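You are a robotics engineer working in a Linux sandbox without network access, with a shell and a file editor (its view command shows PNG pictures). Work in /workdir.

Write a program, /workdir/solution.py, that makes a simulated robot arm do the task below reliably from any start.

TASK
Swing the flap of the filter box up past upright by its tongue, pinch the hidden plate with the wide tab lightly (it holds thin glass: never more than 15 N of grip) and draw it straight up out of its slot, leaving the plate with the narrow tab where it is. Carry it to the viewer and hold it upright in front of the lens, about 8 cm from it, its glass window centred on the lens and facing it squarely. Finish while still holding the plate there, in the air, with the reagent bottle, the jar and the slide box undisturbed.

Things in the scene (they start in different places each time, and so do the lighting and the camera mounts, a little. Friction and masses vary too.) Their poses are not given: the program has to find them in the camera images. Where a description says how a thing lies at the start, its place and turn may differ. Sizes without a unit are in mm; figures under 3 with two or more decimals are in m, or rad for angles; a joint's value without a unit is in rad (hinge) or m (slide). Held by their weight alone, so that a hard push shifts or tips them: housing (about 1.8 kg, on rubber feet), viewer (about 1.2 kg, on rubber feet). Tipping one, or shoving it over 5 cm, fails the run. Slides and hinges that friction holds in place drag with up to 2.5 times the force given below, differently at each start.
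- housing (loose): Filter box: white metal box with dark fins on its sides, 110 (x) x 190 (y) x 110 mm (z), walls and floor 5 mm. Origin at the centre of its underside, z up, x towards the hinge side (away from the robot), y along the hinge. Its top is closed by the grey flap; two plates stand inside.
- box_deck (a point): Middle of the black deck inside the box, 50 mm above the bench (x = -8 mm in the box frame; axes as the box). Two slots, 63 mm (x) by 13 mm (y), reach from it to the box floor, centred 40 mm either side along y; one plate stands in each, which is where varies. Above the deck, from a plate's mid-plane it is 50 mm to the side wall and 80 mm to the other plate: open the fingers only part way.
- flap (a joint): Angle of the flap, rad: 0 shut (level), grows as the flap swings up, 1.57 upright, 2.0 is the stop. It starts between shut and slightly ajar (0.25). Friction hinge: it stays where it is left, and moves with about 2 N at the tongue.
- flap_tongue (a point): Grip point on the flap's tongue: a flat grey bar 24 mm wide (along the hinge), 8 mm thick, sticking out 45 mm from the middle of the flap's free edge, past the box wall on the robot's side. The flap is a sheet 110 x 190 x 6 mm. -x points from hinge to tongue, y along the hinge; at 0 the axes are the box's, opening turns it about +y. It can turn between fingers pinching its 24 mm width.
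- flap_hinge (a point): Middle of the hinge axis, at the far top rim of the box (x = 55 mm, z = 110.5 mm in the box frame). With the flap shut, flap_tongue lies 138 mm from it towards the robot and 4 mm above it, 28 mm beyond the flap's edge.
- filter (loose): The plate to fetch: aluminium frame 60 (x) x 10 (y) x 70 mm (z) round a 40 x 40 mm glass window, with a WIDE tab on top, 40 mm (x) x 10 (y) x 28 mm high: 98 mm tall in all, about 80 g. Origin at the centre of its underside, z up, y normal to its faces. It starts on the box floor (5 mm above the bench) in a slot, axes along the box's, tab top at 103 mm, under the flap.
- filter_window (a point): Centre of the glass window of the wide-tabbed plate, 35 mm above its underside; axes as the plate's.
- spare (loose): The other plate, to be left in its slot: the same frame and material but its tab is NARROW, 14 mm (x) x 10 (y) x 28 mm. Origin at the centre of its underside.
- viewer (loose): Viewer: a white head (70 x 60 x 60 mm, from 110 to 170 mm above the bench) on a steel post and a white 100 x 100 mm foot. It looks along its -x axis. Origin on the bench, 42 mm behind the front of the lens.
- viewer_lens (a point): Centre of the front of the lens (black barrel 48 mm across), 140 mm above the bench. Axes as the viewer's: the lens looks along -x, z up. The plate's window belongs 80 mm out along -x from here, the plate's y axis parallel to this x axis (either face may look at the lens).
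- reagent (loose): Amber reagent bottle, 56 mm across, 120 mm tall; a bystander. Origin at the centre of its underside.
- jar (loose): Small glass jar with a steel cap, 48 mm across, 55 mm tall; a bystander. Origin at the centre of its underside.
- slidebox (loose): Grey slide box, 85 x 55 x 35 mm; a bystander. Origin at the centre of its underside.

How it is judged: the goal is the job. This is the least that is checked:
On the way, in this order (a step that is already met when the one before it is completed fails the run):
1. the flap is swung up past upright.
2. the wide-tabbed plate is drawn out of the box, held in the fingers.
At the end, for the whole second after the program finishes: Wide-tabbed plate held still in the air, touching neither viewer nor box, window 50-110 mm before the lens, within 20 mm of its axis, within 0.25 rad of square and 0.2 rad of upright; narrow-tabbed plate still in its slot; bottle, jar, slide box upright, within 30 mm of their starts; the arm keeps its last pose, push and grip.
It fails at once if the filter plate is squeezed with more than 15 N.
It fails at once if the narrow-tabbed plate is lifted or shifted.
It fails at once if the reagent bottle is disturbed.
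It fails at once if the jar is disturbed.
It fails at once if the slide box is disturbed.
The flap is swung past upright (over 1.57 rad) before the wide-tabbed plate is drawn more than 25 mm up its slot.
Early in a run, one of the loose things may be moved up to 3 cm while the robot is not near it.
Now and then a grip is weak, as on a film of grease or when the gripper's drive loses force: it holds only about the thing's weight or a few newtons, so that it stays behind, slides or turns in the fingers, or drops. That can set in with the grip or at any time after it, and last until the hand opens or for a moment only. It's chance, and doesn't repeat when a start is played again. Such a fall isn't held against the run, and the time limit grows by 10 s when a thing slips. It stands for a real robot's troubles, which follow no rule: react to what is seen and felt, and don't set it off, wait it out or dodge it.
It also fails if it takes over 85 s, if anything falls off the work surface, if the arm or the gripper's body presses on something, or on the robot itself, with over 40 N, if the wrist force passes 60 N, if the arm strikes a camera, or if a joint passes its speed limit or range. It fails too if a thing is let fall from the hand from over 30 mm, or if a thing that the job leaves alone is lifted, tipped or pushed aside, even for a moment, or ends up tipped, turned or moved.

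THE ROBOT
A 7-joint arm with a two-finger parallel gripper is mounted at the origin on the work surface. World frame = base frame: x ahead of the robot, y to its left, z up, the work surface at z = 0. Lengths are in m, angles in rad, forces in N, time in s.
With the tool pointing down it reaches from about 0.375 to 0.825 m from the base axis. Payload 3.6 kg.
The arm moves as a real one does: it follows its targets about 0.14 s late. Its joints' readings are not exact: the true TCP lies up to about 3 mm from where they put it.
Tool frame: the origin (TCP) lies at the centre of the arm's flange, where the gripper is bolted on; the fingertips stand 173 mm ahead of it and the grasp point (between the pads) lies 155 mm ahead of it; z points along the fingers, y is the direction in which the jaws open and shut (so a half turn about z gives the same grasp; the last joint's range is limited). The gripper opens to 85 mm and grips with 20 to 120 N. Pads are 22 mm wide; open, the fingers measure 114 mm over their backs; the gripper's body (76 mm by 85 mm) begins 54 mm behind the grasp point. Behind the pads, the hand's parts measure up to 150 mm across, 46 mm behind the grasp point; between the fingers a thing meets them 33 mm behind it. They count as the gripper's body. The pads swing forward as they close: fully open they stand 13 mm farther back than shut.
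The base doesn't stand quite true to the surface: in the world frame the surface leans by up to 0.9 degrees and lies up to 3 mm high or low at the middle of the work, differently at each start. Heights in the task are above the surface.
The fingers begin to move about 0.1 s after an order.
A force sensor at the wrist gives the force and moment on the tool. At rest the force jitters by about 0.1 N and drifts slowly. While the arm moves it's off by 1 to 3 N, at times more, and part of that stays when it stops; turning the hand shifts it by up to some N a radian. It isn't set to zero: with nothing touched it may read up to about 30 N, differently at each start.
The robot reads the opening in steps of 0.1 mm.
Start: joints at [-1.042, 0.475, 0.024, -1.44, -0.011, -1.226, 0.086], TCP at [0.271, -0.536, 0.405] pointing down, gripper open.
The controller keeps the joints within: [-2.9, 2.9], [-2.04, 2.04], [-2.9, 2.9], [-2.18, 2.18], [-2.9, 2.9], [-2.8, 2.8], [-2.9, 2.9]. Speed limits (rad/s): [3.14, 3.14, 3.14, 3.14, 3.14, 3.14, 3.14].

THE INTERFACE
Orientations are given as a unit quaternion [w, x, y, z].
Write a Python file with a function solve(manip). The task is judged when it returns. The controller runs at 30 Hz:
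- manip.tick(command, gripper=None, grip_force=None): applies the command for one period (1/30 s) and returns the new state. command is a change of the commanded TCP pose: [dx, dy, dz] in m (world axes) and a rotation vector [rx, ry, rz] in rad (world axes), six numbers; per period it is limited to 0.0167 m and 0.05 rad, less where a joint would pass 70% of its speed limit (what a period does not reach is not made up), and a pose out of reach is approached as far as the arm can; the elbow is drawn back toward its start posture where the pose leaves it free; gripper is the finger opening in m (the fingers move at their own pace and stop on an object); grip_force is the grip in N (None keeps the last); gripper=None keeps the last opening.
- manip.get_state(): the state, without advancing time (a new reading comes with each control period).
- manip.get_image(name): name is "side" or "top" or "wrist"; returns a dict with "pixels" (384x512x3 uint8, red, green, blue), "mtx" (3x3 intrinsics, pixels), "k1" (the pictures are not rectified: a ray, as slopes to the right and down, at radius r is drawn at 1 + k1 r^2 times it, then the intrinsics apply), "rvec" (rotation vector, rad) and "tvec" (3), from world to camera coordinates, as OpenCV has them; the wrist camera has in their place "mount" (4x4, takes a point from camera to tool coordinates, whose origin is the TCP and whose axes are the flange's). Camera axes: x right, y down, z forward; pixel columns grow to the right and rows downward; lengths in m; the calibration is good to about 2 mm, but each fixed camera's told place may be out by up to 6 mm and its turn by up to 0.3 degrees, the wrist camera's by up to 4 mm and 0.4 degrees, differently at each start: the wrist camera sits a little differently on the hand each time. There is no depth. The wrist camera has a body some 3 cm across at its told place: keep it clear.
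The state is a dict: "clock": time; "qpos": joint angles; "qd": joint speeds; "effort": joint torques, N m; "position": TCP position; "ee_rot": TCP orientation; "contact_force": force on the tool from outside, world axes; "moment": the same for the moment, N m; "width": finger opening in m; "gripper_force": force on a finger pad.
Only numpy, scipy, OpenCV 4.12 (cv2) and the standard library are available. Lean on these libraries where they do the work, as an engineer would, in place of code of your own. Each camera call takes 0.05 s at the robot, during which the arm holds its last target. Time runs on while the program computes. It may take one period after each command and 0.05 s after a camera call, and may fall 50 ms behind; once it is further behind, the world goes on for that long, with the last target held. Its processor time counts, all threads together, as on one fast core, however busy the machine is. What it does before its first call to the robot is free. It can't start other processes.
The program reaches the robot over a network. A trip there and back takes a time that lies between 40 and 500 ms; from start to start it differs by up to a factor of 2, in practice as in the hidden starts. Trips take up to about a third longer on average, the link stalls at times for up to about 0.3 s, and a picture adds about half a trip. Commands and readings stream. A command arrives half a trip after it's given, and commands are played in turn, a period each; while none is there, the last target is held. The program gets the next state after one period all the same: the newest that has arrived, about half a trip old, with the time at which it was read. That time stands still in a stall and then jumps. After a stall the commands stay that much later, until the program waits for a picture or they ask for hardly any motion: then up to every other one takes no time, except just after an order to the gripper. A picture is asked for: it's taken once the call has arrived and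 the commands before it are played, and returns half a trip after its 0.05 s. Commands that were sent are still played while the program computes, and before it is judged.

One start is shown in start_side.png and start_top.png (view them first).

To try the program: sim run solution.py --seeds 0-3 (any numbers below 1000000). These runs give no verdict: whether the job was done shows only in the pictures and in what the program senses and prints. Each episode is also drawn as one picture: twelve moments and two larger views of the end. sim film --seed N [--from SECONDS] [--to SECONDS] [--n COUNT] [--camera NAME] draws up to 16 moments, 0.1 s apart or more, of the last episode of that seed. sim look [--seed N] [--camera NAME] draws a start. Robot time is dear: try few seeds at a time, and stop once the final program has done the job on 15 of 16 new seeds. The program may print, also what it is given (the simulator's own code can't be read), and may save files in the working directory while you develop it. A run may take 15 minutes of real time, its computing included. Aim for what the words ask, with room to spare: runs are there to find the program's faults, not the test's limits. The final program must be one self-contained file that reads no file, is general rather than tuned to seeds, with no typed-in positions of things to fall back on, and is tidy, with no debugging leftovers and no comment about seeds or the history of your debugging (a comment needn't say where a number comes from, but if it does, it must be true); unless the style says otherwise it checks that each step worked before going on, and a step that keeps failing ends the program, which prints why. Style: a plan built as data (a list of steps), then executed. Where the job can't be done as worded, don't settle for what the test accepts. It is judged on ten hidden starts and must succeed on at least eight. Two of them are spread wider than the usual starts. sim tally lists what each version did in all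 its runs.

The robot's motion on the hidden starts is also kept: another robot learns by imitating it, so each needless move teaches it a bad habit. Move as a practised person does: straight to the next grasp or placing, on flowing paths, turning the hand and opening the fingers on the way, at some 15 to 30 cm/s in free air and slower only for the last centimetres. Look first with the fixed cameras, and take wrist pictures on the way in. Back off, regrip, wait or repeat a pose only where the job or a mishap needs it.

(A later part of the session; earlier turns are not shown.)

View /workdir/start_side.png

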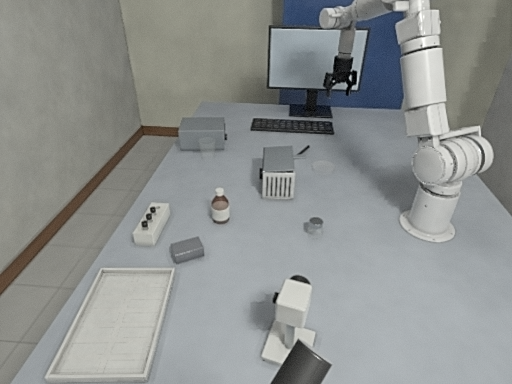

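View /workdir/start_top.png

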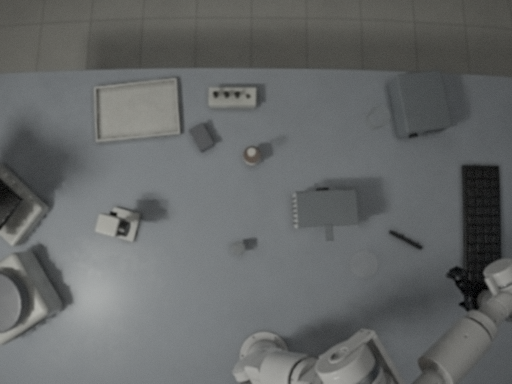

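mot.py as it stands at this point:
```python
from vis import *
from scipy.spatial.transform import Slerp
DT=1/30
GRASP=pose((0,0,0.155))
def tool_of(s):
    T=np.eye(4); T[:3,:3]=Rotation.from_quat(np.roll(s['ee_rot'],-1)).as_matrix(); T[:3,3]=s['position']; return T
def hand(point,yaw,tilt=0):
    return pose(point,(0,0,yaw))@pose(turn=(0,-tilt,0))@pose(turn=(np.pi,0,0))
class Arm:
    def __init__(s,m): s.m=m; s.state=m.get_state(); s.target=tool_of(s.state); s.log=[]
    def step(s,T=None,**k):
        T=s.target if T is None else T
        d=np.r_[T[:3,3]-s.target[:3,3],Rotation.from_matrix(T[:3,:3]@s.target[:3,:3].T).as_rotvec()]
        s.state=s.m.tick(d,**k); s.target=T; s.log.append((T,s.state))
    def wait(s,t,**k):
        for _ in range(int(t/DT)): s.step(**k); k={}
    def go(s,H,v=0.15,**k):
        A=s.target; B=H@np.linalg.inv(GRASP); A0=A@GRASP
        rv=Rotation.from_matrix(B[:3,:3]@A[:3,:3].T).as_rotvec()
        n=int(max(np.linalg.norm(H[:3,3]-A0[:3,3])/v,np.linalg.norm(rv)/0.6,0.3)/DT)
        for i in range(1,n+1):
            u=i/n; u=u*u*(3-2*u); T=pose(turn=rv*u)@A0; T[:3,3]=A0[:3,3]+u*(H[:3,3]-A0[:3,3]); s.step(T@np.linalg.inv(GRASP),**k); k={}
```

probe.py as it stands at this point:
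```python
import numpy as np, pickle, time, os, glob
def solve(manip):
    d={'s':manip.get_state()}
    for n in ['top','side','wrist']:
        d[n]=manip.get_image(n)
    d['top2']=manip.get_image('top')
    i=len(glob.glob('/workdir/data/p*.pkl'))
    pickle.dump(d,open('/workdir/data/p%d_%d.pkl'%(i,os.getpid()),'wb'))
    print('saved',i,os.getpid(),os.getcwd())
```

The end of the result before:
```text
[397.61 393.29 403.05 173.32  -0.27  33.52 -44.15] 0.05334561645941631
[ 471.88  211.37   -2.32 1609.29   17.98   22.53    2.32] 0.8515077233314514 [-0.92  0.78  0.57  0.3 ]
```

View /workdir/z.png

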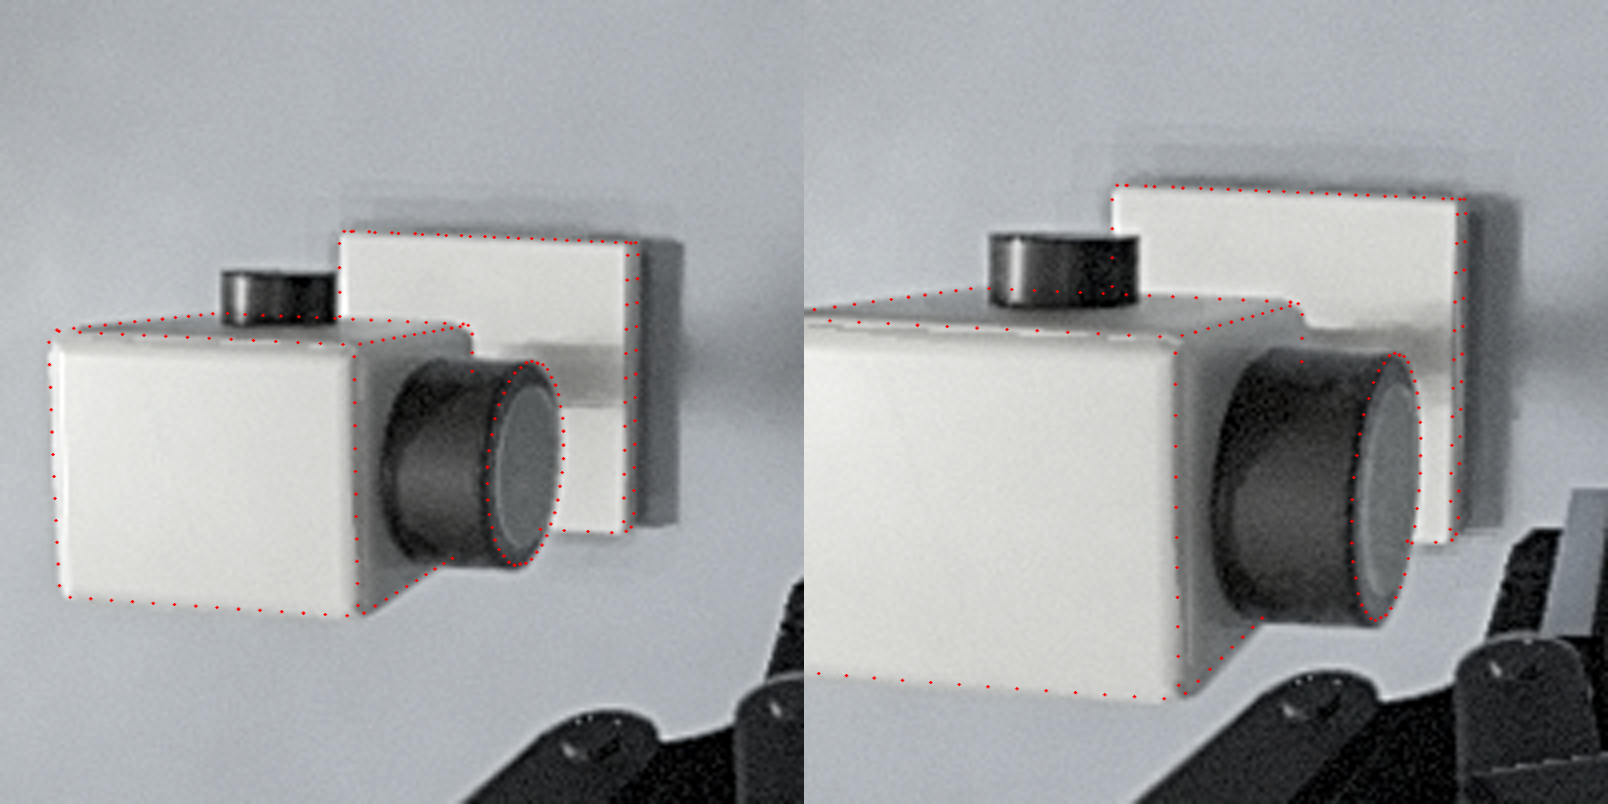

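```bash
cd /workdir; cat > t6.py <<'E'
from mot import *
import pickle,itertools
np.set_printoptions(precision=1,suppress=True,linewidth=200)
P,p0,v0,log=pickle.load(open('data/e_511.pkl','rb'))
def fk(q,L,g):
    return pose((0,0,L[0]),(0,0,q[0]))@pose(turn=(0,q[1],0))@pose((0,L[7],L[1]),(0,0,g[0]*q[2]))@pose((L[4],0,0),(0,-q[3],0))@pose((L[5],L[8],L[2]),(0,0,g[1]*q[4]))@pose(turn=(0,-q[5],0))@pose((L[6],L[9],L[3]),(0,0,q[6]))
S=[s for T,s in log[::12]]
for g in itertools.product((1,-1),repeat=2):
    r=least_squares(lambda L:np.concatenate([fk(s['qpos'],L,g)[:3,3]-s['position'] for s in S]+[1e-3*L[4:]]),[.4,.4,.4,.27,0,0,0,0,0,0]);print(g,r.x*1e3,np.abs(r.fun).max())
E
python3 t6.py
```

```text
(1, 1) [247.8 488.7 396.  143.1   0.    0.   -0.   70.9 -60.7 -55.8] 7.086944720175496e-05
(1, -1) [ 203.   456.5  391.6   68.   -14.1   10.3  -35.2   38.2 -193.2  109.1] 0.00932976419331455
(-1, 1) [-189.4  443.9  362.1 -309.   -88.    29.2 -146.6   -7.2  403.1 -462.6] 0.13831362013978482
(-1, -1) [  22.1  807.3  381.1  288.9   -0.6  -85.9  153.2 -311.4   94.3  146.8] 0.13597922755367775
```

```bash
cd /workdir; cat > solution.py <<'E'
"""Open the filter box, draw the wide-tabbed plate and hold it before the viewer's lens.

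Things are found by fitting their outlines to the pictures: roughly with the fixed
cameras, then closely with the wrist camera on the way in. The job is the list PLAN.

The gripper's lowest force setting (20 N) is more than the plate bears, so the plate is
pinched by position: the fingers are told to close only a little past its thickness.
"""
from collections import Counter, namedtuple

import cv2
import numpy as np
from scipy.ndimage import uniform_filter1d
from scipy.optimize import least_squares
from scipy.spatial.transform import Rotation, Slerp

PERIOD = 1 / 30
UP = np.array([0.0, 0.0, 1.0])

# Box and flap
HINGE = (0.055, 0, 0.1105)          # in the box frame
TONGUE_GRIP = (-0.138, 0, 0.004)    # in the flap frame
TONGUE_WIDTH = 0.024
FLAP_OPEN = 1.92
FLAP_ENOUGH = 1.7
SLOT_X, SLOT_Y, SLOT_Z = -0.008, 0.040, 0.005

# Plate and viewer
TAB_GRIP = (0, 0, 0.090)            # in the plate frame
WINDOW = (0, 0, 0.035)
WINDOW_GOAL = (-0.042 - 0.080, 0, 0.140)    # in the viewer frame
CARRY_HEIGHT = 0.145                # of the plate's underside

# Gripper
GRASP_DEPTH = 0.155
LEAST_FORCE = 20.0
TONGUE_OPENING, TAB_OPENING = 0.050, 0.036
PINCH_NEAR, PINCH_FIRST, PINCH_LIMIT = 0.0115, 0.0099, 0.0095
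PINCH_FORCE, PINCH_WEAK, PINCH_LOST = 8.0, 4.0, 1.0
PINCH_STIFFNESS = 25e3              # N per m of ordered closing, on the high side

# Arm
FAST, STEADY, SLOW = 0.30, 0.17, 0.07
ACCELERATION = 0.7
BUMP_FORCE = 22.0
SHOULDER, WRIST_BEHIND_GRASP = np.array([0, 0, 0.248]), 0.298
EASY_REACH = (0.45, 0.82)           # shoulder to wrist


class Mishap(Exception):
    """A step did not work. `resume` names the step to go on from, if not the plan's usual one."""

    def __init__(self, why, resume=None):
        super().__init__(why)
        self.resume = resume


# ---------------------------------------------------------------- geometry

def pose(position=(0, 0, 0), turn=(0, 0, 0)):
    T = np.eye(4)
    T[:3, :3] = cv2.Rodrigues(np.array(turn, float))[0]
    T[:3, 3] = position
    return T


def apply(T, points):
    return np.asarray(points) @ T[:3, :3].T + T[:3, 3]


def shifted(T, offset):
    return pose(offset) @ T


def turn_between(A, B):
    return Rotation.from_matrix(B[:3, :3] @ A[:3, :3].T).as_rotvec()


def standing(p):
    """Frame of an upright thing from its parameters x, y, z, yaw."""
    return pose(p[:3], (0, 0, p[3]))


def flap_frame(box, angle):
    return standing(box) @ pose(HINGE, (0, angle, 0))


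def tongue_point(box, angle):
    return apply(flap_frame(box, angle), TONGUE_GRIP)


def hand_pose(point, yaw, tilt):
    """Grasp frame at `point`, fingers down and leaning outward by `tilt`, camera towards `yaw`."""
    return pose(point, (0, 0, yaw)) @ pose(turn=(0, -tilt, 0)) @ pose(turn=(np.pi, 0, 0))


def easy_tilt(places, liked, least, most):
    """The tilt nearest to `liked` that keeps each (point, yaw) within easy reach."""
    def strain(tilt):
        wrists = [apply(hand_pose(p, yaw, tilt), -WRIST_BEHIND_GRASP * UP) for p, yaw in places]
        reach = np.linalg.norm(np.array(wrists) - SHOULDER, axis=1)
        return np.abs(reach - np.clip(reach, *EASY_REACH)).max() + 0.01 * abs(tilt - liked)
    return min(np.arange(least, most + 0.01, 0.025), key=strain)


# ---------------------------------------------------------------- shapes (sizes in mm)

def block_edges(block):
    edges = []
    for a in range(3):
        i, j = (a + 1) % 3, (a + 2) % 3
        for u in block[i]:
            for v in block[j]:
                edge = np.zeros((2, 3))
                edge[:, a], edge[:, i], edge[:, j] = block[a], u, v
                edges.append(edge)
    return edges


def level_rectangle(x, y, z):
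    corners = [(x, y, z), (-x, y, z), (-x, -y, z), (x, -y, z), (x, y, z)]
    return list(zip(corners, corners[1:]))


class Shape:
    """A rigid part: points along the edges that show in pictures, and blocks that hide things."""

    def __init__(self, edges, blocks, spacing):
        points, tangents = [], []
        for a, b in np.array(edges, float):
            length = np.linalg.norm(b - a)
            count = int(length / spacing + 0.3)
            points += [a + (b - a) * (k + 0.5) / count for k in range(count)]
            tangents += [(b - a) / length] * count
        self.points = np.reshape(points, (-1, 3)) / 1000
        self.tangents = np.reshape(tangents, (-1, 3))
        self.blocks = np.reshape(blocks, (-1, 3, 2)) / 1000 + [3e-4, -3e-4]

    def hides(self, frame, eye, points):
        inverse = np.linalg.inv(frame)
        eye = apply(inverse, eye)
        rays = apply(inverse, points) - eye
        t = (self.blocks - eye[:, None]) / (rays[:, None, :, None] + 1e-12)
        enter, leave = t.min(-1).max(-1), t.max(-1).min(-1)
        return ((enter < leave) & (enter < 1) & (leave > 0)).any(1)


def solid(blocks, spacing, keep=lambda edge: True):
    return Shape([e for b in blocks for e in block_edges(b) if keep(e)], blocks, spacing)


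def plate_shape(half_tab):
    return solid([((-30, 30), (-5, 5), (0, 70)), ((-half_tab, half_tab), (-5, 5), (69, 98))], 2.5)


def plate_top(half_tab):
    """Only the upward faces of a plate stand out against the black deck."""
    return Shape(level_rectangle(half_tab, 5, 98) + level_rectangle(30, 5, 70),
                 [((-half_tab, half_tab), (-6, 6), (68, 97)), ((-30, 30), (-5, 5), (0, 70))], 2.5)


def lens_shape():
    angles = np.linspace(0, 2 * np.pi, 17)
    ring = np.c_[np.full(17, -42), 24 * np.cos(angles), 140 + 24 * np.sin(angles)]
    return Shape(list(zip(ring, ring[1:])), [((-41, -15), (-18, 18), (122, 158))], 4)


def open_pads_shape():
    """Silhouette of the fully open pads, in the tool frame."""
    edges = []
    for y in (-42.7, 42.7):
        edges += [[(9.8, y, 159.5), (9.8, y * 1.15, 159.5)]] * 2
        edges += [[(8, y, 159.5), (-8, y, 159.5)], [(-9.8, y, 157), (-9.8, y, 140)]]
    return Shape(edges, [], 2)


def hand_screen(width):
    """The room that the fingers and their links take up, in the grasp frame."""
    w = width * 500
    fingers = [((-13, 13), sorted((s * (w - 1), s * (w + 16))), (-25, 20)) for s in (-1, 1)]
    return Shape([], fingers + [((-20, 20), (-75, 75), (-100, -18))], 1)


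HOUSING = Shape(
    [e for e in block_edges(((-55, 55), (-95, 95), (0, 110))) if (e[:, [0, 2]] != (55, 110)).any()]
    + level_rectangle(50, 90, 110) + level_rectangle(50, 90, 50),
    [((-55, -50), (-95, 95), (0, 110)), ((50, 55), (-95, 95), (0, 110)),
     ((-55, 55), (-95, -90), (0, 110)), ((-55, 55), (90, 95), (0, 110)),
     ((-55, 55), (-95, 95), (0, 50))], 9)
FLAP = solid([((-110, 0), (-95, 95), (0, 6))], 9, keep=lambda edge: edge[:, 0].any())
TONGUE = solid([((-155, -105), (-12, 12), (0, 8))], 3)
PLATE, WIDE_TOP, NARROW_TOP = plate_shape(20), plate_top(20), plate_top(7)
VIEWER = solid([((-14, 54), (-29, 29), (111, 169)), ((-30, 70), (-50, 50), (2, 14))], 6)
LENS = lens_shape()
OPEN_PADS = open_pads_shape()


# A model turns parameters into a list of (shape, frame).

def box_model(p):
    """x, y, z, yaw, flap angle."""
    flap = flap_frame(p, p[4])
    return [(HOUSING, standing(p)), (FLAP, flap), (TONGUE, flap)]


def viewer_model(p):
    """x, y, z, yaw."""
    return [(VIEWER, standing(p)), (LENS, standing(p))]


def slot_frame(box, side, offset=(0, 0)):
    return standing(box) @ pose((SLOT_X + offset[0], side * SLOT_Y + offset[1], SLOT_Z))


# ---------------------------------------------------------------- fitting outlines to pictures

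def sample(image, uv):
    uv = uv.astype(np.float32)
    return cv2.remap(image, uv[..., 0], uv[..., 1], cv2.INTER_LINEAR, borderMode=cv2.BORDER_REPLICATE)


def outline_points(parts):
    return np.vstack([apply(frame, shape.points) for shape, frame in parts])


class View:
    """A picture with its camera. `slack` is how many pixels its calibration may be out."""

    def __init__(self, image, camera, slack, screens=()):
        self.grey = cv2.cvtColor(image["pixels"], cv2.COLOR_RGB2GRAY).astype(np.float32)
        self.mtx, self.k1 = image["mtx"], image["k1"]
        self.eye, self.inverse = camera[:3, 3], np.linalg.inv(camera)
        self.slack, self.screens = slack, list(screens)
        soft = cv2.GaussianBlur(np.log(self.grey + 25), (0, 0), 1.2)
        self.slope = np.dstack([cv2.Sobel(soft, -1, 1, 0), cv2.Sobel(soft, -1, 0, 1)]) / 8

    def project(self, points):
        c = apply(self.inverse, points)
        ray = c[..., :2] / np.maximum(c[..., 2:], 1e-3)
        r2 = np.minimum((ray * ray).sum(-1, keepdims=True), 2.0)
        return ray * (1 + self.k1 * r2) * self.mtx[[0, 1], [0, 1]] + self.mtx[:2, 2]

    def seen(self, parts):
        """Indices, pixels and image normals of the outline points that are in sight."""
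        points = outline_points(parts)
        tangents = np.vstack([shape.tangents @ frame[:3, :3].T for shape, frame in parts])
        uv = self.project(points)
        normals = (self.project(points + 1e-3 * tangents) - uv) @ [[0, 1], [-1, 0]]
        length = np.linalg.norm(normals, axis=1)
        ok = (uv > 4).all(1) & (uv < np.array(self.grey.shape[::-1]) - 5).all(1) & (length > 0.04)
        for shape, frame in parts + self.screens:
            ok &= ~shape.hides(frame, self.eye, points)
        return np.flatnonzero(ok), uv[ok], normals[ok] / length[ok, None]

    def match(self, parts, shifts=((0, 0, 0),)):
        """How well the outline lies on edges (0 to 1), for each shift of it in the world."""
        index, _, normals = self.seen(parts)
        if len(index) < 10:
            return np.zeros(len(shifts))
        slope = sample(self.slope, self.project(outline_points(parts)[index] + np.array(shifts)[:, None]))
        across = np.abs((slope * normals).sum(-1))
        along = np.abs(slope[..., 0] * normals[:, 1] - slope[..., 1] * normals[:, 0])
        return np.tanh(np.maximum(across - along, 0) / 0.02).mean(1)

    def nearest_edges(self, uv, normals, reach):
        """Offset along each normal to the likeliest edge within `reach` pixels, and its weight."""
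        if not len(uv):
            return np.zeros(0), np.zeros(0)
        steps = np.arange(-np.ceil(reach) - 1, np.ceil(reach) + 1.1, 0.5)
        line = uv[:, None] + steps[:, None] * normals[:, None]
        along = (normals @ [[0, 1], [-1, 0]])[:, None]
        profile = np.mean([sample(self.grey, line + k * along) for k in (-1.5, -0.5, 0.5, 1.5)], 0)
        rise = np.abs(profile[:, 2:] - profile[:, :-2]) / (profile.mean(1, keepdims=True) + 25)
        a, b, c, steps = rise[:, :-2], rise[:, 1:-1], rise[:, 2:], steps[2:-2]
        merit = np.where((b >= a) & (b > c), np.sqrt(b) * np.exp(-(steps / reach) ** 2), 0)
        best = np.arange(len(uv)), merit.argmax(1)
        a, b, c = a[best], b[best], c[best]
        offset = steps[best[1]] + 0.25 * np.clip((a - c) / np.minimum(a - 2 * b + c, -1e-6), -1, 1)
        return offset, (merit[best] > 0) * np.clip((b - 0.012) / 0.03, 0, 1)


Fit = namedtuple("Fit", "params support")


def fit(model, guess, spread, views, reaches=(5, 3, 2, 1.5)):
    """Pull a model's outline onto the edges. `support` is the share of it that ends up on one."""
    count = len(guess)
    start = np.r_[guess, np.zeros(2 * len(views))]
    scale = np.r_[spread, np.repeat([view.slack for view in views], 2)]

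    def unpack(x):
        values = start + x * scale
        return values[:count], values[count:].reshape(-1, 2)

    def misses(x, found):
        params, slips = unpack(x)
        points = outline_points(model(params))
        return np.concatenate([((view.project(points[index]) + slip - edges) * normals).sum(1)
                               for view, slip, (index, edges, normals) in zip(views, slips, found)])

    def cost(x, found, weights, tolerance):
        e = misses(x, found) / tolerance
        return np.r_[np.sign(e) * tolerance * np.sqrt(weights * np.log1p(e * e)), x]

    x = np.zeros(len(start))
    for reach in reaches:
        params, slips = unpack(x)
        found, weights = [], []
        for view, slip in zip(views, slips):
            index, uv, normals = view.seen(model(params))
            offset, weight = view.nearest_edges(uv + slip, normals, reach)
            found.append((index, uv + slip + offset[:, None] * normals, normals))
            weights = np.r_[weights, weight]
        x = least_squares(cost, x, args=(found, weights, reach / 3), max_nfev=3).x
    return Fit(unpack(x)[0], (weights * (np.abs(misses(x, found)) < 1)).sum() / max(len(weights), 20))


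def best_fit(fits):
    return max(fits, key=lambda f: f.support)


def relocate(model, guess, spread, view):
    """Fit a standing thing that may have been moved a few centimetres since it was last seen."""
    span = np.arange(-0.045, 0.046, 0.003)
    shifts = np.array([(x, y, 0) for x in span for y in span if np.hypot(x, y) < 0.046])
    starts = []
    for turn in (-0.15, -0.1, -0.05, 0, 0.05, 0.1, 0.15):
        params = np.array(guess, float)
        params[3] += turn
        scores = view.match(model(params), shifts)
        params[:3] += shifts[scores.argmax()]
        starts.append((scores.max(), params))
    starts.sort(key=lambda start: -start[0])
    return best_fit(fit(model, params, spread, [view]) for _, params in starts[:2])


def likeliest_flap(box, view, angles):
    """The box's parameters with the flap at whichever of `angles` suits the picture best."""
    return max((np.r_[box[:4], a] for a in angles), key=lambda p: view.match(box_model(p)[1:])[0])


# ---------------------------------------------------------------- searching the whole bench

CELL = 0.004
BENCH_X, BENCH_Y = np.arange(0.2, 0.95, CELL), np.arange(-0.75, 0.75, CELL)


def bench_map(view, image, height):
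    """An image resampled onto the level plane at `height`."""
    grid = np.stack(np.broadcast_arrays(BENCH_X[:, None], BENCH_Y[None, :], height), -1)
    return sample(image, view.project(grid))


def vote(layer, xs, ys, yaw):
    """For a thing at each cell, the mean of a bench map over its points xs by ys (mm)."""
    points = apply(pose(turn=(0, 0, yaw)), [(x, y, 0) for x in xs for y in ys])
    cells = np.rint(points[:, :2] / 1000 / CELL).astype(int)
    margin, (rows, columns) = np.abs(cells).max(), layer.shape
    padded = np.pad(layer, margin)
    return sum(padded[i:i + rows, j:j + columns] for i, j in cells + margin) / len(cells)


def best_place(score, yaws):
    scores = np.array([score(yaw) for yaw in yaws])
    k, i, j = np.unravel_index(scores.argmax(), scores.shape)
    return np.array([BENCH_X[i], BENCH_Y[j], 0, yaws[k]])


def spot_box(top, side):
    """By the flap's outline from above and the striped end wall from the side."""
    def dark_lines(size):
        return cv2.morphologyEx(np.log(side.grey + 10), cv2.MORPH_BLACKHAT, np.ones(size, np.uint8))
    stripes = np.clip(cv2.blur(dark_lines((1, 5)) - dark_lines((7, 1)), (5, 3)) / 0.25, 0, 1)
    fins = np.mean([bench_map(side, stripes, z) for z in (0.025, 0.055, 0.085)], 0)
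    lid = cv2.GaussianBlur(bench_map(top, np.log(top.grey + 10), 0.118), (0, 0), 0.8)
    gx, gy = cv2.Sobel(lid, -1, 0, 1) / 8, cv2.Sobel(lid, -1, 1, 0) / 8

    def score(yaw):
        c, s = np.float32(np.cos(yaw)), np.float32(np.sin(yaw))
        facing = np.tanh((np.abs(c * gx + s * gy) - np.abs(c * gy - s * gx)) / 0.015)
        x_edges, y_edges = np.maximum(facing, 0), np.maximum(-facing, 0)
        return (vote(x_edges, (-55, 55), range(-80, 81, 32), yaw)
                + 0.7 * vote(y_edges, range(-39, 40, 26), (-95, 95), yaw)
                + 0.3 * vote(y_edges, (-90, -75), (-12, 12), yaw)
                + 1.5 * vote(fins, range(-39, 40, 13), (96,), yaw))
    return best_place(score, np.arange(-1.2, 1.21, 0.08))


def spot_viewer(top, side):
    """By its white head and foot in both pictures and the black barrel from above."""
    def contrast(view):
        background = cv2.medianBlur(view.grey.astype(np.uint8), 81).astype(np.float32)
        return np.log((view.grey + 10) / (background + 10))
    from_top = contrast(top)
    white = [(top, np.clip(from_top / 0.2, 0, 1)), (side, np.clip(contrast(side) / 0.2, 0, 1))]
    head = np.min([bench_map(view, image, 0.17) for view, image in white], 0)
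    foot = np.mean([bench_map(view, image, 0.012) for view, image in white], 0)
    barrel = bench_map(top, np.clip(-from_top / 0.4, 0, 1), 0.15)

    def score(yaw):
        return (vote(head, (-6, 20, 46), (-22, 0, 22), yaw)
                + vote(barrel, (-38, -22), (-15, 15), yaw)
                + vote(foot, (-22, 20, 62), (-42, 0, 42), yaw)
                - 0.5 * vote(foot, (-40, 80), (-40, 0, 40), yaw)
                - 0.5 * vote(foot, (-20, 20, 60), (-60, 60), yaw))
    return best_place(score, np.arange(-np.pi, np.pi, 0.12))


# ---------------------------------------------------------------- the robot

def timed_path(start, legs, blend=0.03):
    """Poses, a period apart, along legs of (pose, speed), with rounded corners and eased ends."""
    poses = [start] + [goal for goal, _ in legs]
    lengths = [max(np.linalg.norm(b[:3, 3] - a[:3, 3]), 0.3 * np.linalg.norm(turn_between(a, b)), 1e-5)
               for a, b in zip(poses, poses[1:])]
    knots = np.r_[0, np.cumsum(lengths)]
    s, ds = np.linspace(0, knots[-1], int(knots[-1] / 0.001) + 3, retstep=True)
    points = np.column_stack([np.interp(s, knots, [T[k, 3] for T in poses]) for k in range(3)])
    half = min(int(blend / 2 / ds), len(s) - 1)
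    padded = np.pad(points, ((half, half), (0, 0)), "reflect", reflect_type="odd")
    points = uniform_filter1d(padded, 2 * half + 1, axis=0)[half:half + len(s)]

    limit = np.array([speed for _, speed in legs])[np.searchsorted(knots[1:-1], s)]
    bend = np.linalg.norm(np.diff(points, 2, axis=0), axis=1) / ds ** 2
    limit[1:-1] = np.minimum(limit[1:-1], np.sqrt(ACCELERATION / (bend + 1e-6)))
    limit[[0, -1]] = 0
    speed = np.sqrt((limit ** 2 + 2 * ACCELERATION * np.abs(s[:, None] - s)).min(1))
    times = np.r_[0, np.cumsum(2 * ds / (speed[1:] + speed[:-1]))]
    at = uniform_filter1d(np.interp(np.arange(0, times[-1] + 2 * PERIOD, PERIOD), times, s), 3)
    at = np.clip(at, 0, knots[-1])

    turns = Slerp(knots, Rotation.from_matrix([T[:3, :3] for T in poses]))(at).as_rotvec()
    places = np.column_stack([np.interp(at, s, points[:, k]) for k in range(3)])
    return [pose(place, turn) for place, turn in zip(places, turns)]


class Robot:
    """Moves the grasp frame (the tool frame, moved forward to between the pads) and takes pictures."""

    def __init__(self, manip):
        self.manip = manip
        self.state = manip.get_state()
        self.target = self.hand
        self.mount_error = np.zeros(3)
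        self.at_rest = False

    @property
    def hand(self):
        turn = Rotation.from_quat(np.roll(self.state["ee_rot"], -1)).as_rotvec()
        return pose(self.state["position"], turn) @ pose(GRASP_DEPTH * UP)

    @property
    def grip(self):
        return self.state["gripper_force"]

    def tick(self, target, opening=None):
        move = apply(target, -GRASP_DEPTH * UP) - apply(self.target, -GRASP_DEPTH * UP)
        self.state = self.manip.tick(np.r_[move, turn_between(self.target, target)],
                                     gripper=opening, grip_force=LEAST_FORCE)
        self.target = target

    def hold(self, seconds, opening=None):
        for _ in range(round(seconds / PERIOD)):
            self.tick(self.target, opening)
            opening = None

    def hold_until(self, done, seconds):
        for _ in range(round(seconds / PERIOD)):
            if done():
                return True
            self.tick(self.target)
        return False

    def move(self, legs, opening=None, check=None):
        """Follow the legs. Stops at a bump, or when `check` raises."""
        if self.at_rest:
            # Commands are increments, so tie them to the measured pose while that is steady.
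            self.state = self.manip.get_state()
            self.target, self.at_rest = self.hand, False
        free = self.state["contact_force"]
        for target in timed_path(self.target, legs):
            self.tick(target, opening)
            opening = None
            if np.linalg.norm(self.state["contact_force"] - free) > BUMP_FORCE:
                raise Mishap("the hand met something hard")
            if check:
                check()

    def fixed_view(self, name):
        image = self.manip.get_image(name)
        return View(image, np.linalg.inv(pose(image["tvec"], image["rvec"])), 1.5)

    def wrist_view(self):
        self.hold(0.17)
        image = self.manip.get_image("wrist")
        self.state, self.at_rest = self.manip.get_state(), True
        self.mount = pose(-GRASP_DEPTH * UP - self.mount_error) @ image["mount"]
        return View(image, self.hand @ self.mount, 0.05, [(hand_screen(self.state["width"]), self.hand)])

    def calibrate_wrist_camera(self):
        """Find how the camera sits on the hand from where it sees the open pads."""
        image = self.manip.get_image("wrist")
        found = fit(lambda p: [(OPEN_PADS, pose(p))], np.zeros(3), [0.004] * 3,
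                    [View(image, image["mount"], 0.05)], (14, 8, 4, 2, 1.5))
        if found.support > 0.7:
            self.mount_error = found.params


# ---------------------------------------------------------------- the steps

class Job:
    """The steps of the task, and what has been learnt about the scene."""

    def __init__(self, manip):
        self.robot = Robot(manip)
        self.box = None         # x, y, z, yaw, flap angle
        self.viewer = None      # x, y, z, yaw
        self.grasp = None       # the hand's pose on the tab
        self.in_hand = None     # the plate's pose in the grasp frame

    def on_tongue(self, angle):
        """The hand's pose on the tongue with the flap at `angle`."""
        yaw = self.box[3]
        ends = (self.box[4], FLAP_OPEN)
        tilts = [easy_tilt([(tongue_point(self.box, a), yaw)], 0, -0.3, 0.45) for a in ends]
        return hand_pose(tongue_point(self.box, angle), yaw, np.interp(angle, ends, tilts))

    def plate_at_lens(self):
        """Where the plate belongs, turned whichever way round is nearer to how it stood."""
        quarter = -np.copysign(np.pi / 2, np.sin(self.viewer[3] - self.box[3]))
        return standing(self.viewer) @ pose(WINDOW_GOAL, (0, 0, quarter)) @ pose(-np.array(WINDOW))

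    def on_tab(self, plate):
        """The hand's pose on the tab. Leaning it keeps the wrist camera away from the flap."""
        frames = (plate, self.plate_at_lens())
        places = [(apply(T, TAB_GRIP), np.arctan2(T[1, 0], T[0, 0])) for T in frames]
        return hand_pose(*places[0], easy_tilt(places, 0.15, 0.05, 0.3))

    def let_go(self, opening):
        robot = self.robot
        if robot.state["width"] < opening - 0.008:
            robot.hold(0.2, opening)

    def check_plate_held(self):
        if self.robot.grip < PINCH_LOST:
            raise Mishap("the plate slipped from the fingers")

    def survey(self):
        views = [self.robot.fixed_view(name) for name in ("top", "side")]
        self.robot.calibrate_wrist_camera()
        place = spot_box(*views)
        box = best_fit(fit(box_model, [*place, angle], [0.02, 0.02, 0.004, 0.1, 0.1], views, (4, 3, 1.5))
                       for angle in (0.03, 0.12, 0.21))
        viewer = fit(viewer_model, spot_viewer(*views), [0.02, 0.02, 0.004, 0.1], views, (4, 3, 1.5))
        if min(box.support, viewer.support) < 0.45:
            raise Mishap("the box and the viewer are not both to be seen")
        self.box, self.viewer = box.params, viewer.params

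    def sight_tongue(self):
        robot = self.robot
        robot.move([(shifted(self.on_tongue(self.box[4]), 0.11 * UP), FAST)], TONGUE_OPENING)
        found = relocate(box_model, self.box, [0.01, 0.01, 0.004, 0.05, 0.03], robot.wrist_view())
        if found.support < 0.4:
            raise Mishap("the wrist camera does not make out the flap", "survey")
        self.box = found.params

    def resight_tongue(self):
        """After a slip: rise clear, and see at what angle the flap was left."""
        robot = self.robot
        self.let_go(TONGUE_OPENING)
        above = shifted(self.on_tongue(self.box[4]), 0.11 * UP)
        clear = shifted(robot.target, max(above[2, 3] - robot.target[2, 3], 0.03) * UP)
        robot.move([(clear, FAST), (above, FAST)])
        views = [robot.wrist_view(), robot.fixed_view("side")]
        guesses = [likeliest_flap(self.box, view, np.arange(0, 2.01, 0.02)) for view in views]
        found = best_fit(fit(box_model, p, [0.005, 0.005, 0.002, 0.03, 0.05], views) for p in guesses)
        if found.support < 0.4:
            raise Mishap("the flap is not to be made out")
        self.box = found.params

    def pinch_tongue(self):
        robot = self.robot
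        grasp = self.on_tongue(self.box[4])
        robot.move([(shifted(grasp, 0.04 * UP), FAST), (shifted(grasp, 0.012 * UP), STEADY), (grasp, SLOW)])
        robot.hold(PERIOD, 0.0)
        robot.hold_until(lambda: robot.grip > 10 or robot.state["width"] < TONGUE_WIDTH / 2, 1.2)
        if abs(robot.state["width"] - TONGUE_WIDTH) > 0.004:
            raise Mishap("the fingers missed the tongue")

    def swing_flap(self):
        robot = self.robot
        legs = [(self.on_tongue(a), STEADY) for a in np.linspace(self.box[4], FLAP_OPEN, 30)[1:]]

        def check():
            if robot.state["width"] < TONGUE_WIDTH - 0.004:
                raise Mishap("the tongue slipped from the fingers")
            x, _, z = apply(np.linalg.inv(flap_frame(self.box, 0)), robot.hand[:3, 3])
            self.box[4] = np.arctan2(z, -x)
        robot.move(legs, check=check)
        self.box[4] = FLAP_OPEN

    def sight_plates(self):
        robot = self.robot
        self.let_go(TAB_OPENING + 0.006)
        lookout = self.on_tab(slot_frame(self.box, 0)) @ pose((-0.005, 0, -0.135))
        robot.move([(lookout, FAST)], TAB_OPENING)
        view = robot.wrist_view()

        box = fit(lambda p: box_model([*p, self.box[4]])[:1], self.box[:4], [0.005, 0.005, 0.004, 0.03],
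                  [view], (10, 6, 3, 2, 1.5))
        self.box = likeliest_flap(box.params, view, np.arange(0.5, 2.03, 0.01))
        if self.box[4] < FLAP_ENOUGH or box.support < 0.5:
            raise Mishap("the flap is not open far enough", "resight tongue")

        def plates(side):
            return lambda p: [(WIDE_TOP, slot_frame(self.box, side, p[:2])),
                              (NARROW_TOP, slot_frame(self.box, -side, p[2:]))]
        view.screens += box_model(self.box)
        fits = {side: fit(plates(side), np.zeros(4), [0.001] * 4, [view], (2, 1.5)) for side in (-1, 1)}
        side = max(fits, key=lambda s: fits[s].support)
        if fits[side].support < max(0.55, fits[-side].support + 0.08):
            raise Mishap("the wide tab is not to be told from the narrow one")
        plate = slot_frame(self.box, side, fits[side].params)
        self.grasp = self.on_tab(plate)
        self.in_hand = np.linalg.inv(self.grasp) @ plate

        camera = apply(np.linalg.inv(flap_frame(self.box, self.box[4])) @ self.grasp, robot.mount[:3, 3])
        if camera[2] > -0.024:
            raise Mishap("the flap leaves no room for the wrist camera", "resight tongue")

    def pinch_tab(self):
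        robot = self.robot
        robot.move([(shifted(self.grasp, 0.05 * UP), FAST), (shifted(self.grasp, 0.015 * UP), STEADY),
                    (self.grasp, SLOW)])
        robot.hold(0.2, PINCH_NEAR)
        opening = PINCH_FIRST
        for _ in range(4):
            robot.hold(0.7, opening)
            if abs(robot.grip - PINCH_FORCE) < 2:
                break
            opening = max(opening - min((PINCH_FORCE - robot.grip) / PINCH_STIFFNESS, 2e-4), PINCH_LIMIT)
        if robot.grip < PINCH_WEAK:
            raise Mishap("the pinch on the tab is too weak")

    def draw_and_carry(self):
        robot = self.robot
        box = standing(self.box)
        lifted = shifted(self.grasp, (CARRY_HEIGHT - SLOT_Z) * UP)
        lookout = shifted(self.plate_at_lens(), 0.045 * UP) @ np.linalg.inv(self.in_hand)
        legs = [(shifted(self.grasp, 0.02 * UP), SLOW), (shifted(self.grasp, 0.05 * UP), STEADY), (lifted, FAST)]
        # Where the straight way would lead through the flap, pass its end first.
        start, end = (apply(np.linalg.inv(box), T[:3, 3]) for T in (lifted, lookout))
        past = np.copysign(0.14, end[1])
        if start[0] + (end[0] - start[0]) * min((past - start[1]) / (end[1] - start[1]), 1) > 0.005:
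            legs.append((shifted(lifted, box[:3, 1] * (past - start[1])), FAST))
        robot.move(legs + [(lookout, FAST)], check=self.check_plate_held)

    def sight_viewer(self):
        view = self.robot.wrist_view()
        view.screens.append((PLATE, self.robot.hand @ self.in_hand))
        found = relocate(viewer_model, self.viewer, [0.01, 0.01, 0.004, 0.05], view)
        if found.support < 0.45:
            raise Mishap("the wrist camera does not make out the viewer")
        self.viewer = found.params

    def present(self):
        robot = self.robot
        goal = self.plate_at_lens() @ np.linalg.inv(self.in_hand)
        robot.move([(goal, STEADY)], check=self.check_plate_held)
        robot.hold(0.3)
        self.check_plate_held()


Step = namedtuple("Step", "name action then on_mishap")

PLAN = [
    Step("survey", Job.survey, "sight tongue", "survey"),
    Step("sight tongue", Job.sight_tongue, "pinch tongue", "sight tongue"),
    Step("pinch tongue", Job.pinch_tongue, "swing flap", "resight tongue"),
    Step("swing flap", Job.swing_flap, "sight plates", "resight tongue"),
    Step("sight plates", Job.sight_plates, "pinch tab", "sight plates"),
    Step("pinch tab", Job.pinch_tab, "draw and carry", "sight plates"),
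    Step("draw and carry", Job.draw_and_carry, "sight viewer", "sight plates"),
    Step("sight viewer", Job.sight_viewer, "present", "sight viewer"),
    Step("present", Job.present, None, "sight plates"),
    # Only after a mishap:
    Step("resight tongue", Job.resight_tongue, "pinch tongue", "resight tongue"),
]
TRIES = 3


def solve(manip):
    job = Job(manip)
    steps = {step.name: step for step in PLAN}
    failures = Counter()
    step = PLAN[0]
    while step:
        try:
            step.action(job)
            step = steps.get(step.then)
        except Mishap as mishap:
            failures[step.name] += 1
            print(f"{step.name}: {mishap}")
            if failures[step.name] >= TRIES:
                print(f"Giving up: '{step.name}' failed {TRIES} times.")
                return
            step = steps[mishap.resume or step.on_mishap]
    print("Done: the plate is held before the lens.")
E
cat > dev.py <<'E'
import sys,pickle,time,traceback,os,numpy as np
sys.path.insert(0,'/workdir')
import solution as S
np.set_printoptions(precision=4,suppress=True,linewidth=200)
class Rec:
    def __init__(s,m): s.m=m; s.log=[]; s.pics=[]; s.step=''; s.op=None
    def tick(s,c,gripper=None,grip_force=None):
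        st=s.m.tick(c,gripper=gripper,grip_force=grip_force)
        if gripper is not None: s.op=gripper
        s.log.append((s.step,s.op,st,s.job.robot.target)); return st
    def get_state(s): return s.m.get_state()
    def get_image(s,n):
        im=s.m.get_image(n); s.pics.append((s.step,n,im,s.m.get_state())); return im
def solve(m):
    r=Rec(m); fits=[]; f0=S.fit
    def fit(model,g,sp,views,*a):
        o=f0(model,g,sp,views,*a); fits.append((r.step,len(r.pics),o.params,o.support,[(v.project(S.outline_points(model(o.params))[v.seen(model(o.params))[0]])) for v in views])); return o
    S.fit=fit; info=[]
    def wrap(st):
        def act(job):
            r.step=st.name; r.job=job; n=len(r.log); k=len(fits)
            try: st.action(job)
            finally:
                L=[l[2] for l in r.log[n:]] or [job.robot.state]; F=np.array([l['contact_force'] for l in L]); d=F-F[0]
                print(f"[{st.name}] t={job.robot.state['clock']:.1f} dF={d[np.abs(d).argmax(0),[0,1,2]].round(1)} grip end {L[-1]['gripper_force']:.1f} max {max(l['gripper_force'] for l in L):.1f} w={L[-1]['width']*1e3:.1f} cmd={(r.op or 0)*1e3:.2f}",'sup',[round(float(f[3]),2) for f in fits[k:]],job.box if 'tongue' in st.name and 'sight' in st.name or st.name in('survey','sight plates') else '',job.viewer if st.name in('survey','sight viewer') else '')
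                info.append((st.name,None if job.box is None else job.box.copy(),job.viewer,job.in_hand,job.robot.mount_error))
        return st._replace(action=act)
    S.PLAN[:]=[wrap(s) for s in S.PLAN]
    if os.path.exists('/workdir/hook.py'): exec(open('/workdir/hook.py').read(),{'S':S,'r':r,'np':np})
    try: S.solve(r)
    except Exception: traceback.print_exc(file=sys.stdout)
    r.step='end'
    for n in('wrist','side','top'): r.get_image(n)
    tag='%d_%d'%(info[0][1][0]*1e3,-info[0][1][1]*1e3); print('tag',tag)
    pickle.dump(dict(log=r.log,pics=r.pics,fits=fits,info=info),open(f'/workdir/data/r{tag}.pkl','wb'))
E
cat > rv.py <<'E'
import pickle,sys,cv2,numpy as np
d=pickle.load(open(f'data/r{sys.argv[1]}.pkl','rb')); I=[]
for i,(st,n,im,s) in enumerate(d['pics']):
    if st=='survey' or (st=='end' and n=='top'): continue
    a=im['pixels'][...,::-1].copy(); F=[f for f in d['fits'] if f[1]==i+1]
    for L in {len(f[2]) if st!='sight plates' else k>0 for k,f in enumerate(F)}:
        f=max([f for k,f in enumerate(F) if (len(f[2]) if st!='sight plates' else k>0)==L],key=lambda f:f[3])
        for p in f[4][-1]: cv2.circle(a,(int(p[0]*4),int(p[1]*4)),3,(0,0,255),-1,cv2.LINE_AA,2)
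    cv2.putText(a,f"{st} {s['clock']:.1f}",(5,15),0,.5,(0,255,255)); I.append(a)
while len(I)%3: I.append(I[0]*0)
cv2.imwrite('z.png',np.vstack([np.hstack(I[i:i+3]) for i in range(0,len(I),3)]))
E
cat > t7.py <<'E'
import solution as S,pickle,glob,time,numpy as np
np.set_printoptions(precision=3,suppress=True,linewidth=200)
fs=sorted(glob.glob('data/p*.pkl'),key=lambda f:int(f.split('_')[1][:-4]))
class M:
    def __init__(s,d): s.d=d
    def get_state(s): return s.d['s']
    def get_image(s,n): return s.d[n]
f0=S.fit
def fit(*a):
    o=f0(*a); print(round(o.support,2),end=' '); return o
S.fit=fit
for f in fs:
    j=S.Job(M(pickle.load(open(f,'rb')))); t=time.process_time(); j.survey(); print(j.box,j.viewer,j.robot.mount_error*1e3,round(time.process_time()-t,2))
E
python3 t7.py
```

```text
1.0 0.82 0.72 0.61 0.78 [ 0.512 -0.118 -0.001 -0.337 -0.004] [ 0.475  0.226 -0.001  1.602] [-2.378  1.517 -1.757] 1.08
1.0 0.7 0.72 0.81 0.77 [ 0.633 -0.195 -0.003  0.326  0.207] [0.395 0.243 0.002 1.49 ] [-1.953 -2.463 -1.145] 0.9
1.0 0.82 0.81 0.76 0.77 [ 0.453 -0.315 -0.001 -0.259  0.089] [ 0.406  0.271 -0.003  1.695] [-3.34   0.706 -0.133] 0.83
1.0 0.76 0.77 0.68 0.8 [ 0.499 -0.222  0.     0.047  0.141] [ 0.555  0.319 -0.003  1.671] [ 0.039  0.359 -2.168] 0.79
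1.0 0.64 0.7 0.8 0.75 [ 0.603 -0.1    0.002 -0.279  0.182] [ 0.513  0.286 -0.004  1.888] [0.47  0.326 2.589] 0.8
1.0 0.8 0.81 0.82 0.74 [ 0.563 -0.038  0.002 -0.141  0.2  ] [ 0.471  0.42  -0.001  1.552] [2.329 1.13  1.273] 0.81
1.0 0.71 0.73 0.78 0.73 [ 0.503 -0.139 -0.002 -0.092  0.213] [ 0.401  0.406 -0.     1.35 ] [-0.378  1.476 -3.379] 0.8
1.0 0.77 0.8 0.82 0.73 [ 0.571 -0.048  0.    -0.185  0.098] [ 0.509  0.228 -0.002  1.777] [-0.397 -0.832 -1.511] 0.79
1.0 0.86 0.86 0.79 0.77 [ 0.534 -0.182  0.     0.202  0.049] [ 0.524  0.344 -0.001  1.639] [-1.281 -1.197 -1.429] 0.89
1.0 0.76 0.76 0.7 0.66 [ 0.623 -0.257 -0.005  0.204  0.152] [ 0.48   0.418 -0.007  1.738] [-0.397  1.836 -1.337] 0.92
1.0 0.71 0.71 0.73 0.71 [ 0.542 -0.129 -0.002 -0.244  0.178] [ 0.473  0.364 -0.001  1.749] [-2.698 -2.303  1.362] 0.91
1.0 0.74 0.76 0.68 0.64 [ 0.572 -0.289 -0.003 -0.324  0.044] [ 0.404  0.26  -0.001  1.545] [-3.53   1.321  0.53 ] 0.84
```

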